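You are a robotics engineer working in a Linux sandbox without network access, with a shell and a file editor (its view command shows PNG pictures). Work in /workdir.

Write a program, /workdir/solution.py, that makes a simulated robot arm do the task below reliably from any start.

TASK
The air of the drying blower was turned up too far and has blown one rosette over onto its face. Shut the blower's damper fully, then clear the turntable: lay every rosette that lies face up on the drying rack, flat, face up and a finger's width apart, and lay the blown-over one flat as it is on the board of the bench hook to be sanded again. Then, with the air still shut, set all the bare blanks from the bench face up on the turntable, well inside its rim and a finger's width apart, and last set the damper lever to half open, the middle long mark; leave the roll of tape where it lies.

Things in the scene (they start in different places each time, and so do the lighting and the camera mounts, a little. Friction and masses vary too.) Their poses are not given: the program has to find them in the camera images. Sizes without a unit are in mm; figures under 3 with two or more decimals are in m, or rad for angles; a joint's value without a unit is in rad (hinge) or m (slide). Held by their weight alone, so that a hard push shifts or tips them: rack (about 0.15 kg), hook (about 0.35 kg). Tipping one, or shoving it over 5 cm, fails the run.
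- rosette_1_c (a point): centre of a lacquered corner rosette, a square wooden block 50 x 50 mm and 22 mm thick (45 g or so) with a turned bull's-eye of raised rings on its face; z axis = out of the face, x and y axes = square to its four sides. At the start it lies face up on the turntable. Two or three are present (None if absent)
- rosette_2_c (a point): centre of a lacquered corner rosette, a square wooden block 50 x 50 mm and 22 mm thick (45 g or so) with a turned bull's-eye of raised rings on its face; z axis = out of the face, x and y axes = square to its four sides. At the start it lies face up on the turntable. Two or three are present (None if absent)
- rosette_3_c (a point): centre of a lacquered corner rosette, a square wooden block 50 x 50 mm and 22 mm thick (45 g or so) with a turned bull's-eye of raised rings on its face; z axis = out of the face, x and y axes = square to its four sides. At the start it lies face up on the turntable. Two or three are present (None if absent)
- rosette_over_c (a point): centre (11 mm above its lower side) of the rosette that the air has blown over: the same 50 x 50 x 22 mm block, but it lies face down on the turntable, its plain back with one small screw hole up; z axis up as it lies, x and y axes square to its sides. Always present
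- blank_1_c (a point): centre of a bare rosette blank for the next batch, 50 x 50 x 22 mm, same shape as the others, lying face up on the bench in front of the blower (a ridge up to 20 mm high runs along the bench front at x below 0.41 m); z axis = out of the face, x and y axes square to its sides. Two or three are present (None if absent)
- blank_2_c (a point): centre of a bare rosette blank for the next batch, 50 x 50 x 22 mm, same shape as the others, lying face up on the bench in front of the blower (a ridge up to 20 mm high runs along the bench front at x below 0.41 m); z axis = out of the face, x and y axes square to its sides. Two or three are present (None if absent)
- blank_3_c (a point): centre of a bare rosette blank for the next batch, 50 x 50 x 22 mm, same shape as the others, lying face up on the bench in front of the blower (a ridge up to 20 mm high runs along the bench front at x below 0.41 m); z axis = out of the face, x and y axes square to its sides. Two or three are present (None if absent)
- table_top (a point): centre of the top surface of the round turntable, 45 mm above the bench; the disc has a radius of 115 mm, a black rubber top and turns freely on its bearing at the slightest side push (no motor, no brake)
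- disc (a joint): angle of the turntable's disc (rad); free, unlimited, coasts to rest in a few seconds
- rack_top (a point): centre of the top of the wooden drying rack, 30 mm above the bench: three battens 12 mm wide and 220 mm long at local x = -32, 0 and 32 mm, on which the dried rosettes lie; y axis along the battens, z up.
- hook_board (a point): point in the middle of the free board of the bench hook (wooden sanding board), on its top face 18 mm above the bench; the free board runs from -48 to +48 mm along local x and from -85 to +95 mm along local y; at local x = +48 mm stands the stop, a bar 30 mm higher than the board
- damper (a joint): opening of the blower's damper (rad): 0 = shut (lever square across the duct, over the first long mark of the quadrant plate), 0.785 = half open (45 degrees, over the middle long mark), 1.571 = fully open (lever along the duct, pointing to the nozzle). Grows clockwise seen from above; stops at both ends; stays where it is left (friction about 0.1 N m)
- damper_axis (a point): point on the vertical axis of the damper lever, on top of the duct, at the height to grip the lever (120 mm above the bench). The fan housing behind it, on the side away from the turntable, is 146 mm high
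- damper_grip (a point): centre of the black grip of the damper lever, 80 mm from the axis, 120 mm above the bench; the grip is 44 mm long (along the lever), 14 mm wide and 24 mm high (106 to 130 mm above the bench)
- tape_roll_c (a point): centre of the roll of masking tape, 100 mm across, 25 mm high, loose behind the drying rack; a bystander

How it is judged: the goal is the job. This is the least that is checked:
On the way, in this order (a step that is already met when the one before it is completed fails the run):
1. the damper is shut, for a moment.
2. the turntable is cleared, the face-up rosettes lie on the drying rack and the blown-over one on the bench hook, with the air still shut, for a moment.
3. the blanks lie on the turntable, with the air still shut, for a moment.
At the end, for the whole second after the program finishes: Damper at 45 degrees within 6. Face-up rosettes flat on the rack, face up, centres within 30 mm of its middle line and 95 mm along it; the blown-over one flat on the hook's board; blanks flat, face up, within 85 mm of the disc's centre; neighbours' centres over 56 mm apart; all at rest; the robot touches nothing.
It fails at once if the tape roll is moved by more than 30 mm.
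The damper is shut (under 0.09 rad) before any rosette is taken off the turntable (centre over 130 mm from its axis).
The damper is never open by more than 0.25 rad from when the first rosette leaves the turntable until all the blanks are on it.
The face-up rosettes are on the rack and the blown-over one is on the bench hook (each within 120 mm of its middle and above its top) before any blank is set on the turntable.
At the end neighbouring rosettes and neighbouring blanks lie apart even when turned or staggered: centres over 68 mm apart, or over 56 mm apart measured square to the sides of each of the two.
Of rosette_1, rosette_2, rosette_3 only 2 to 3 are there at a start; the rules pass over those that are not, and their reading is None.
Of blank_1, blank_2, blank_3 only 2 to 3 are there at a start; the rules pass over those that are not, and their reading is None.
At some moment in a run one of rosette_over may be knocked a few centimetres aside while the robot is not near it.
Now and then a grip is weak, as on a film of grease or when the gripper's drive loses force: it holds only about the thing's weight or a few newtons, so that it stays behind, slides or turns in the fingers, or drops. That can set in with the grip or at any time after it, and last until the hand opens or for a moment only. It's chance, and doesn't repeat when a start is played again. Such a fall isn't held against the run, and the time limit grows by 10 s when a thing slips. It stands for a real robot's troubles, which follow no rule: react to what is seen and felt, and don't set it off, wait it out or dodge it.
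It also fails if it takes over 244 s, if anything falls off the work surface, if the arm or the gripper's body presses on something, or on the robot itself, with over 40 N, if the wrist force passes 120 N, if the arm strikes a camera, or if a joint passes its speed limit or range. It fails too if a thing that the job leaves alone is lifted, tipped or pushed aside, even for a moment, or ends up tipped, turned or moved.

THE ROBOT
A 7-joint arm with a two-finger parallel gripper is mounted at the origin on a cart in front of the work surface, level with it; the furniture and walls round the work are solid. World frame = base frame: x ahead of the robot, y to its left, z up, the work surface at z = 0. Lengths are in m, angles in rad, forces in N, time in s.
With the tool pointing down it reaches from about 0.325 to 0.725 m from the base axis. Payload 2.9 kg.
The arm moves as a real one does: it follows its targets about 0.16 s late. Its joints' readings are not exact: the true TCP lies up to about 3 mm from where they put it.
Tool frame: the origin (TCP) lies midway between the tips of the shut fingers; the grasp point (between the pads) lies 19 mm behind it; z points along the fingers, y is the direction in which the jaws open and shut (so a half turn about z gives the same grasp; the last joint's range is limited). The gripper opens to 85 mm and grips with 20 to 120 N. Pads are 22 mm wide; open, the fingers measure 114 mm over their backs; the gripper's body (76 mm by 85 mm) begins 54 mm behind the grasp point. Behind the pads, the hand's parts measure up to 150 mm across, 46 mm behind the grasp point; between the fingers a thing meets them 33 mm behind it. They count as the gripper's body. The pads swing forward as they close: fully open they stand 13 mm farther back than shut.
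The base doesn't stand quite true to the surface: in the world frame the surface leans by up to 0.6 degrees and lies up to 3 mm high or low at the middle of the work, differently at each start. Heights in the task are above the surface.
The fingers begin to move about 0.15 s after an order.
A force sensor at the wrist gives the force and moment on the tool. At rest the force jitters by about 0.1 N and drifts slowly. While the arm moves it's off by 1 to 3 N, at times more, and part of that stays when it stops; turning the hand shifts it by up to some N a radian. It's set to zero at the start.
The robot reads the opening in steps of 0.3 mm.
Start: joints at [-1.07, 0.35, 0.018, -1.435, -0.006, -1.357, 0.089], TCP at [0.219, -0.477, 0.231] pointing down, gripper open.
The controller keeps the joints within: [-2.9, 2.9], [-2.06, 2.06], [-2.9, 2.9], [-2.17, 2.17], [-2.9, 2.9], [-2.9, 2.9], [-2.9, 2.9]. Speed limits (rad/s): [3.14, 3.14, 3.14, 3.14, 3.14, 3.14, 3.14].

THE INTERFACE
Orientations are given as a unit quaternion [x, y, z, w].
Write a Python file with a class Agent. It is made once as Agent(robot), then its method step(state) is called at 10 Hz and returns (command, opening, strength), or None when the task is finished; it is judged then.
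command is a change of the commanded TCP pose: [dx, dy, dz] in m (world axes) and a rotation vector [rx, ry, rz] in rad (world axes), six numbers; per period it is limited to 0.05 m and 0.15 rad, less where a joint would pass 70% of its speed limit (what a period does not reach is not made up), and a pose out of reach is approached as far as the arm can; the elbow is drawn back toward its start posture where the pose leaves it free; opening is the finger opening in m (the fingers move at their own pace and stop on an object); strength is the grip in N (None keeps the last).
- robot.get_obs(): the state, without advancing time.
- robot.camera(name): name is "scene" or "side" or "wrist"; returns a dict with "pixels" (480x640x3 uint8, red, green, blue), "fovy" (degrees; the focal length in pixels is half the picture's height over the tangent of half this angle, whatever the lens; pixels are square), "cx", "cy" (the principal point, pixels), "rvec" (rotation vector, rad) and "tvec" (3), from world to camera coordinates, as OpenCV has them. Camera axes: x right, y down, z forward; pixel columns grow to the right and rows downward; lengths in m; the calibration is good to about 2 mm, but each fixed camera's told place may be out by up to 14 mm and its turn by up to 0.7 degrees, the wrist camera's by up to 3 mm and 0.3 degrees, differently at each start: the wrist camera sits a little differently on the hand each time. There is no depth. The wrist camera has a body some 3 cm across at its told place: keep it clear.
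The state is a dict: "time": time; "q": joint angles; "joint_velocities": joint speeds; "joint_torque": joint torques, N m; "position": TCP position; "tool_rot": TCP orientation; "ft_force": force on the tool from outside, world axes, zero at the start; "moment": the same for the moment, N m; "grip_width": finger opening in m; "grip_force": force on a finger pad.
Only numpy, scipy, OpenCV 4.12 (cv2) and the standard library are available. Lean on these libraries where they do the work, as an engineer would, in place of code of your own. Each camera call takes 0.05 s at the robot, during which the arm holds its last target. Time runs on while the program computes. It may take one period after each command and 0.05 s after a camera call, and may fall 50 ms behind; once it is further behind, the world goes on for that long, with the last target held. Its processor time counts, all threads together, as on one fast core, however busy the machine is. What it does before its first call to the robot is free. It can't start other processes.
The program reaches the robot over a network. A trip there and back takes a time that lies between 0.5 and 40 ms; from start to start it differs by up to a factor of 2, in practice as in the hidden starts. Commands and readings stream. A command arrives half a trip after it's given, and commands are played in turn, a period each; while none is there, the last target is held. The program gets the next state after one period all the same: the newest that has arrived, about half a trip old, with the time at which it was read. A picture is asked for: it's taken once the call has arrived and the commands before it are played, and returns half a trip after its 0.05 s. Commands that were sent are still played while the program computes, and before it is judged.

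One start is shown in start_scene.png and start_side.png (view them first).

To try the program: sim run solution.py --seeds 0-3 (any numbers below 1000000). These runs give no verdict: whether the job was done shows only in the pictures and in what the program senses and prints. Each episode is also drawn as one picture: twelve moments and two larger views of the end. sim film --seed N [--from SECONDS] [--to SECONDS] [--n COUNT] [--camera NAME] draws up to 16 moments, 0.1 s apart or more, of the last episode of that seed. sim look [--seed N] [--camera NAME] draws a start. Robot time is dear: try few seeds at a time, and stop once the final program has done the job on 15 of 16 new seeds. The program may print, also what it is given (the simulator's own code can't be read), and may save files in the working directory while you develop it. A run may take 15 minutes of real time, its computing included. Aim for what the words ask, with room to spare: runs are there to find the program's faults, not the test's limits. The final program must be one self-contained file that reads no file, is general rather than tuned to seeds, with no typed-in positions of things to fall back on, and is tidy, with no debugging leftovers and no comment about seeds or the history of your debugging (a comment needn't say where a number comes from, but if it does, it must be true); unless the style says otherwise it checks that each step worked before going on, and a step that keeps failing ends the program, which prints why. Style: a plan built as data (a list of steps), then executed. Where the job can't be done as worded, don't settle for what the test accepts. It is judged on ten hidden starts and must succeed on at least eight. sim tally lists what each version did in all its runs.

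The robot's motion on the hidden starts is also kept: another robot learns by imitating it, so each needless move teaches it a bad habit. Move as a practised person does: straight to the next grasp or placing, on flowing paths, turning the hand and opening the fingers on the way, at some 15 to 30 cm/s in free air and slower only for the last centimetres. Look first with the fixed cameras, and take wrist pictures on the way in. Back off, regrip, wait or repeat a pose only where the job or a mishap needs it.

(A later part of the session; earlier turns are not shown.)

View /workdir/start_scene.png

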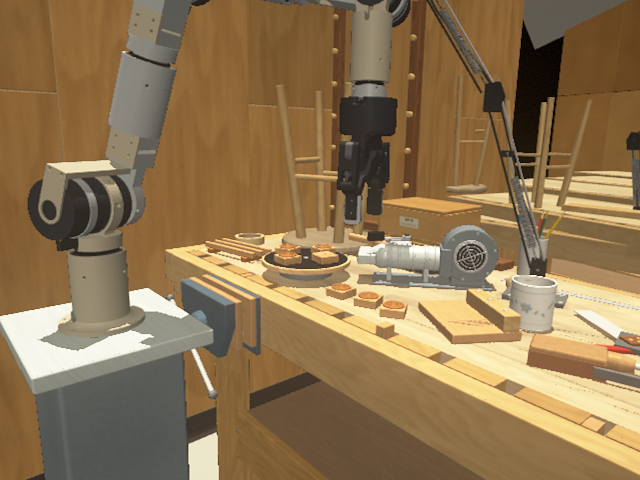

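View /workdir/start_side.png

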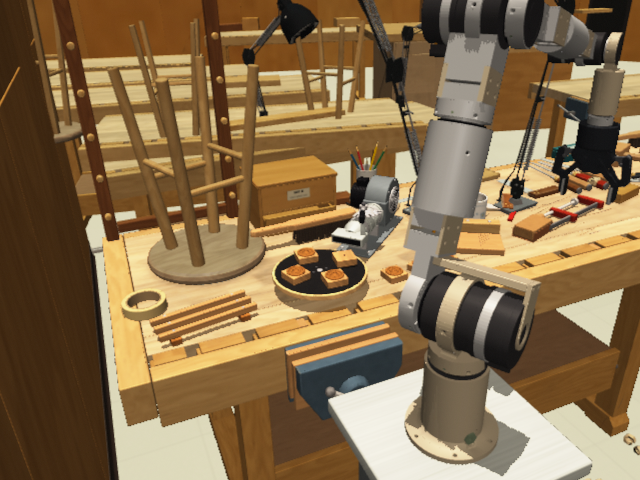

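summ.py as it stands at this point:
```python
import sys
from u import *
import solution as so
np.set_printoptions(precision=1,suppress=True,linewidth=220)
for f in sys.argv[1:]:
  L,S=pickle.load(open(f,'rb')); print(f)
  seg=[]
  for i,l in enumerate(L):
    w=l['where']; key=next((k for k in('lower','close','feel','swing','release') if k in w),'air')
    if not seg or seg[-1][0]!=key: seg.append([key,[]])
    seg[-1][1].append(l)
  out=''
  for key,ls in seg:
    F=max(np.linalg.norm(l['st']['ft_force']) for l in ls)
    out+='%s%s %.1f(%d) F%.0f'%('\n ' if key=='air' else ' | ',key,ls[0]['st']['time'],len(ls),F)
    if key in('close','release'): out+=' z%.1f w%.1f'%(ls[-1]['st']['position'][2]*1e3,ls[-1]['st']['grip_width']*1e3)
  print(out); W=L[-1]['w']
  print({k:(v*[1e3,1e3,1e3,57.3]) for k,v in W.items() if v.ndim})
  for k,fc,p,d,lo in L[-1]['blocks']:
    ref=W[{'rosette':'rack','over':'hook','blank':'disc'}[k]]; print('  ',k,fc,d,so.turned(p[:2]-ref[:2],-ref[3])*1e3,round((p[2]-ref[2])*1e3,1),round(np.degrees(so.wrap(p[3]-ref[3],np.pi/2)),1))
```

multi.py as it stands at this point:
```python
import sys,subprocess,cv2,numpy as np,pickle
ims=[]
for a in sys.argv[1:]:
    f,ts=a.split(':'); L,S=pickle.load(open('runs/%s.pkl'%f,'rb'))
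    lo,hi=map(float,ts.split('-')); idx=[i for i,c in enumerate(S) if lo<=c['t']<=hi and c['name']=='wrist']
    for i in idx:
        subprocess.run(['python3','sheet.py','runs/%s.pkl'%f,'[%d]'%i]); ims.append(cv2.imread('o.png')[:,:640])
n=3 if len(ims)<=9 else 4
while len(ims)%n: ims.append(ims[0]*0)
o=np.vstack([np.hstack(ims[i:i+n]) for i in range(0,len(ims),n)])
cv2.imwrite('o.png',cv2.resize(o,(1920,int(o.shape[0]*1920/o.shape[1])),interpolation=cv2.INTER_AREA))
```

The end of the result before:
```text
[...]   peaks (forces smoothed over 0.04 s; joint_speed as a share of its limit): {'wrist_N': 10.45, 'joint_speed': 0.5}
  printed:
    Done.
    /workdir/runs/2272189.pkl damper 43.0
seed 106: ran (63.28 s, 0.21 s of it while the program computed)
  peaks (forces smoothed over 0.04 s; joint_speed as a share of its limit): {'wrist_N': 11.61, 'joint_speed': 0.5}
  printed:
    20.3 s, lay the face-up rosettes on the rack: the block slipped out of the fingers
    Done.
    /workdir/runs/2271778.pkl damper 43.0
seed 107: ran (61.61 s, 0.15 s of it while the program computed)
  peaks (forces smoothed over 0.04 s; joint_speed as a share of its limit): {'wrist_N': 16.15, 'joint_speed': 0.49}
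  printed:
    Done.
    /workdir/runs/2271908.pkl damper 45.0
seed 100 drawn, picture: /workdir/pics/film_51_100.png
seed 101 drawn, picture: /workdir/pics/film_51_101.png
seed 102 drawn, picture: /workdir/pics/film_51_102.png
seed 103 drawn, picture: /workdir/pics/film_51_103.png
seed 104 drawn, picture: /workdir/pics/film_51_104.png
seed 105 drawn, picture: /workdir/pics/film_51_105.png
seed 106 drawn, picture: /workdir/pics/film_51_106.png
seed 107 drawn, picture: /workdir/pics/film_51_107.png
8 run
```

```bash
cd /workdir && python3 summ.py runs/2270459.pkl; python3 multi.py 2270459:9-45
```

View /workdir/o.png

```text
runs/2270459.pkl

 air 0.0(30) F3 | lower 3.6(10) F1 | close 4.6(5) F1 z107.5 w15.7 | swing 5.1(18) F3 | feel 6.9(6) F3 | release 7.5(3) F9 z108.2 w18.1
 air 7.8(26) F3 | lower 10.7(10) F1 | close 11.7(5) F5 z47.0 w49.0
 air 12.2(19) F8 | lower 14.2(9) F1 | feel 15.1(5) F1 | release 15.6(3) F6 z30.9 w51.4
 air 15.9(4) F1 | release 16.3(2) F1 z58.1 w62.1
 air 16.5(31) F2 | release 19.9(1) F0 z86.7 w70.1
 air 20.1(23) F2 | lower 22.6(10) F1 | close 23.6(5) F2 z31.2 w49.0
 air 24.1(13) F4 | lower 25.6(9) F1 | feel 26.4(5) F1 | release 26.9(3) F8 z30.7 w51.4
 air 27.2(4) F1 | release 27.6(2) F1 z58.1 w62.1
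 air 27.9(24) F2 | lower 30.6(10) F1 | close 31.6(5) F3 z30.9 w49.0
 air 32.1(8) F5 | lower 32.9(9) F1 | feel 33.8(4) F1 | release 34.2(3) F9 z30.4 w51.4
 air 34.5(4) F1 | release 34.9(2) F1 z58.0 w62.1
 air 35.2(24) F1 | lower 37.9(10) F1 | close 38.9(5) F3 z30.3 w49.0
 air 39.4(15) F5 | lower 41.0(9) F1 | feel 41.9(4) F1 | release 42.3(3) F14 z29.6 w51.7
 air 42.6(4) F1 | release 43.0(2) F1 z57.4 w62.1
 air 43.3(26) F2 | lower 46.1(10) F1 | close 47.1(5) F3 z29.3 w49.0
 air 47.6(7) F5 | lower 48.4(9) F1 | feel 49.3(5) F1 | release 49.8(3) F7 z28.8 w51.7
 air 50.1(4) F1 | release 50.5(2) F2 z57.1 w62.1
 air 50.8(10) F1 | lower 51.9(10) F1 | close 52.9(5) F4 z31.9 w49.0
 air 53.4(8) F5 | lower 54.3(9) F1 | feel 55.2(3) F1 | release 55.5(3) F9 z31.5 w51.4
 air 55.8(18) F2 | lower 57.8(10) F3 | close 58.8(5) F5 z47.6 w49.0
 air 59.3(14) F5 | lower 60.7(9) F2 | feel 61.6(2) F1 | release 61.8(3) F10 z32.6 w51.4
 air 62.1(18) F2 | lower 64.0(10) F2 | close 65.0(5) F5 z47.5 w49.0
 air 65.5(15) F8 | lower 67.0(9) F1 | feel 67.9(11) F1 | release 69.0(3) F1 z23.1 w51.1
 air 69.3(5) F1 | release 69.8(2) F0 z62.7 w62.1
 air 70.1(8) F1 | lower 71.1(10) F1 | close 72.1(4) F11 z2.5 w49.0
 air 72.5(8) F7 | lower 73.3(9) F1 | feel 74.2(11) F1 | release 75.3(3) F1 z23.1 w51.1
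 air 75.6(5) F1 | release 76.1(2) F0 z62.7 w62.1
 air 76.3(3) F1
{'disc': array([493.3,  14.1,  42.6,  -0. ]), 'rack': array([475.1, 244.1,  26.3,   3.7]), 'hook': array([ 537.6, -444.7,   17.8,  -42. ]), 'quadrant': array([ 663.3, -186.9,  101.5,  219.3]), 'lever': array([ 663.3, -186.9,  116.5,  219.5])}
   blank up False [ -13.  -177.8] -43.1 25.2
   blank up False [ -14.3 -326.8] -42.1 34.2
   blank up False [  -9.  -249.2] -43.1 26.8
   rosette up True [-16.9   2.1] 2.5 0.4
   rosette up False [-17.7 -71.4] -28.1 -7.7
   rosette up True [-16.4  70. ] 2.4 0.1
   over down False [-337.5  276.8] 25.1 -26.9
```

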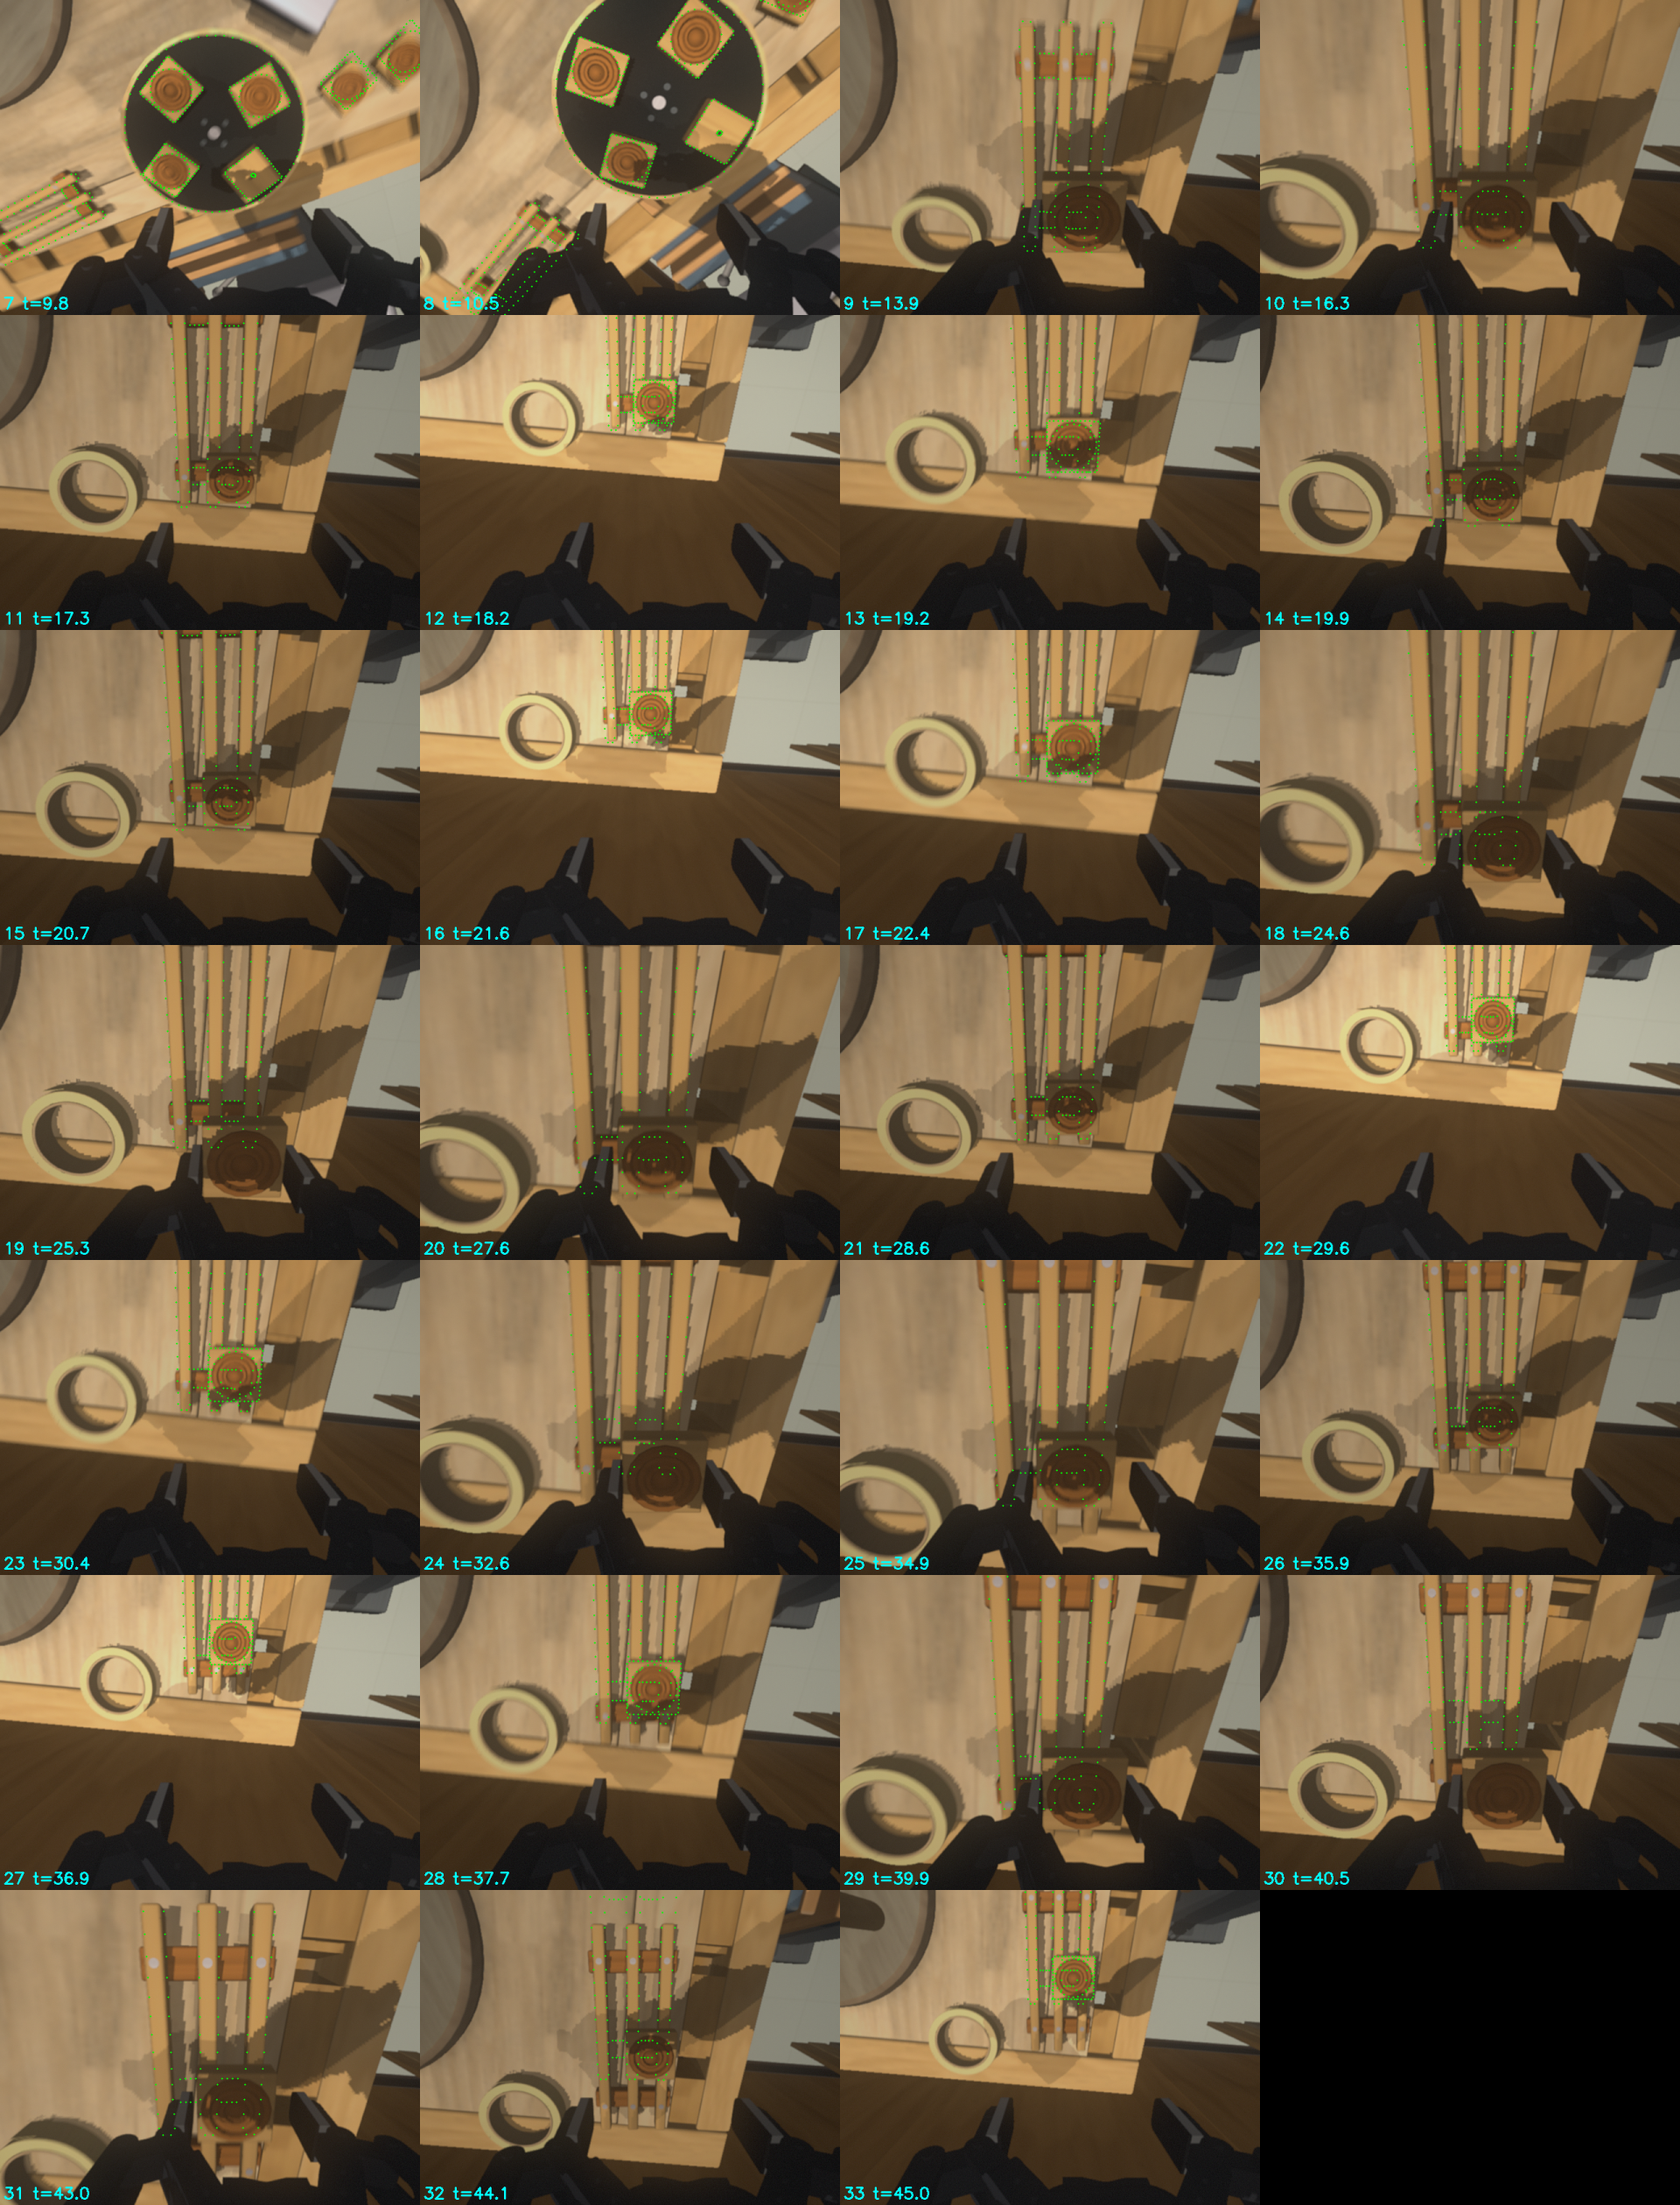

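```bash
cd /workdir && python3 summ.py runs/2270240.pkl runs/2270070.pkl | tail -60; python3 multi.py 2270240:56-72 2270070:50-66
```

View /workdir/o.png

```text

 air 0.0(25) F3 | lower 3.1(10) F1 | close 4.1(5) F1 z107.3 w15.7 | swing 4.6(21) F3 | feel 6.7(6) F3 | release 7.3(3) F10 z107.8 w18.1
 air 7.6(25) F2 | lower 10.3(10) F1 | close 11.3(5) F7 z45.5 w49.0
 air 11.8(21) F10 | lower 14.0(9) F1 | feel 14.9(4) F0 | release 15.3(3) F7 z28.2 w51.4
 air 15.6(22) F4 | lower 17.9(10) F1 | close 18.9(5) F5 z46.1 w49.0
 air 19.4(18) F8 | lower 21.2(9) F2 | feel 22.1(4) F1 | release 22.5(3) F9 z28.4 w51.4
 air 22.8(21) F2 | lower 25.1(10) F2 | close 26.1(5) F6 z45.8 w49.0
 air 26.6(18) F10 | lower 28.4(9) F2 | feel 29.3(4) F1 | release 29.7(3) F11 z28.6 w51.4
 air 30.0(16) F2 | lower 31.8(10) F1 | close 32.8(5) F5 z45.3 w49.0
 air 33.3(26) F9 | lower 36.0(9) F2 | feel 36.9(4) F1 | release 37.3(3) F5 z20.0 w51.4
 air 37.6(13) F1 | lower 39.1(10) F1 | close 40.1(5) F2 z0.5 w49.0
 air 40.6(20) F4 | lower 42.6(9) F1 | feel 43.5(5) F1 | release 44.0(3) F8 z44.4 w51.4
 air 44.3(12) F4 | lower 45.7(10) F2 | close 46.7(5) F5 z0.3 w49.0
 air 47.2(20) F6 | lower 49.2(9) F1 | feel 50.1(5) F1 | release 50.6(3) F8 z44.5 w51.4
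 air 50.9(18) F2 | lower 52.9(10) F2 | close 53.9(5) F6 z0.5 w49.0
 air 54.4(21) F7 | lower 56.6(9) F1 | feel 57.5(6) F1 | release 58.1(3) F18 z43.8 w51.4
 air 58.4(50) F2 | release 63.8(1) F1 z56.8 w70.1
 air 64.0(26) F2 | lower 66.8(10) F1 | close 67.8(5) F2 z1.3 w49.3
 air 68.3(12) F3 | lower 69.6(9) F1 | feel 70.5(2) F1 | release 70.7(3) F7 z23.4 w51.7
 air 71.0(19) F2 | lower 73.0(10) F2 | close 74.0(5) F2 z108.8 w15.7 | swing 74.5(15) F2 | release 76.0(3) F2 z109.0 w18.1
 air 76.3(9) F1
{'disc': array([485.4,  28.5,  41.5,  -0. ]), 'rack': array([484.9, 345.4,  24.1,   6.8]), 'hook': array([ 547.1, -436.6,   16.3,  -41.4]), 'quadrant': array([ 660. , -168.5,  100.4,  219.4]), 'lever': array([ 660. , -168.5,  115.4,  175.6])}
   blank up True [-45.5  10.8] -0.5 37.4
   blank up True [39.2 28.3] -0.3 36.9
   blank up True [ -0.4 -48.9] -0.2 37.5
   rosette up True [-17.   -1.3] -0.1 0.2
   rosette up True [-17.1 -73.8] 0.3 -0.7
   over down True [6.2 4.4] -1.7 -0.6
   rosette up True [-18.  72.] -0.7 -0.2
runs/2270070.pkl

 air 0.0(26) F4 | lower 3.2(10) F1 | close 4.2(5) F1 z106.0 w15.7 | swing 4.7(17) F3 | feel 6.4(6) F3 | release 7.0(3) F10 z106.7 w18.1
 air 7.3(26) F2 | lower 10.1(10) F1 | close 11.1(5) F5 z44.7 w49.0
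 air 11.6(18) F11 | lower 13.5(9) F2 | feel 14.4(3) F1 | release 14.7(3) F6 z28.9 w51.4
 air 15.0(22) F2 | lower 17.4(10) F2 | close 18.4(5) F5 z44.9 w49.0
 air 18.9(18) F9 | lower 20.7(9) F2 | feel 21.6(3) F1 | release 21.9(3) F9 z29.0 w51.4
 air 22.2(18) F2 | lower 24.1(10) F1 | close 25.1(5) F6 z44.7 w49.0
 air 25.6(24) F10 | lower 28.1(9) F2 | feel 29.0(6) F1 | release 29.6(3) F8 z16.5 w51.4
 air 29.9(15) F2 | lower 31.7(10) F1 | close 32.7(5) F2 z-1.9 w49.0
 air 33.2(19) F5 | lower 35.1(9) F3 | feel 36.0(5) F1 | release 36.5(3) F8 z43.3 w51.4
 air 36.8(13) F2 | lower 38.2(10) F2 | close 39.2(5) F3 z-2.4 w49.0
 air 39.7(19) F11 | lower 41.7(9) F1 | feel 42.6(7) F1 | release 43.3(3) F14 z42.1 w51.7
 air 43.6(18) F2 | lower 45.6(10) F2 | close 46.6(5) F6 z-2.0 w49.0
 air 47.1(21) F5 | lower 49.2(9) F2 | feel 50.1(6) F1 | release 50.7(3) F14 z42.9 w51.4
 air 51.0(38) F2 | release 55.2(1) F1 z55.7 w70.1
 air 55.4(17) F1 | release 57.3(1) F1 z56.2 w70.1
 air 57.5(17) F2 | release 59.3(1) F1 z58.3 w70.1
 air 59.5(12) F2 | lower 60.9(10) F1 | close 61.9(5) F1 z0.5 w49.3
 air 62.4(12) F3 | lower 63.6(9) F2 | feel 64.5(4) F2 | release 64.9(3) F7 z17.8 w51.7
 air 65.2(19) F2 | lower 67.3(10) F5 | close 68.3(5) F1 z106.4 w15.7 | swing 68.8(15) F10 | release 70.3(3) F10 z104.9 w18.1
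 air 70.6(4) F1 | release 71.0(3) F1 z137.3 w47.5
 air 71.4(3) F1 | lower 71.8(10) F1 | close 72.8(5) F1 z107.0 w15.7 | swing 73.3(7) F1 | release 74.0(3) F1 z106.3 w18.1
 air 74.3(9) F1
{'disc': array([518.8,   5.6,  40.6,  -0. ]), 'rack': array([482.1, 309.8,  23.6,  10.6]), 'hook': array([ 542.8, -436.8,   12.9,  -41.3]), 'quadrant': array([ 683.7, -193.4,   97.8,  217.6]), 'lever': array([ 683.7, -193.4,  112.8,  175.8])}
   blank up True [39.9 25.7] -0.3 34.7
   blank up True [ -3.6 -49. ] -0.3 34.7
   blank up True [-45.6  11.8] -0.4 35.0
   rosette up True [-18.4  -0.4] 0.9 0.5
   rosette up True [-18.5  72.1] 0.9 -0.2
   over down True [5.9 3.5] -2.1 -1.3
```

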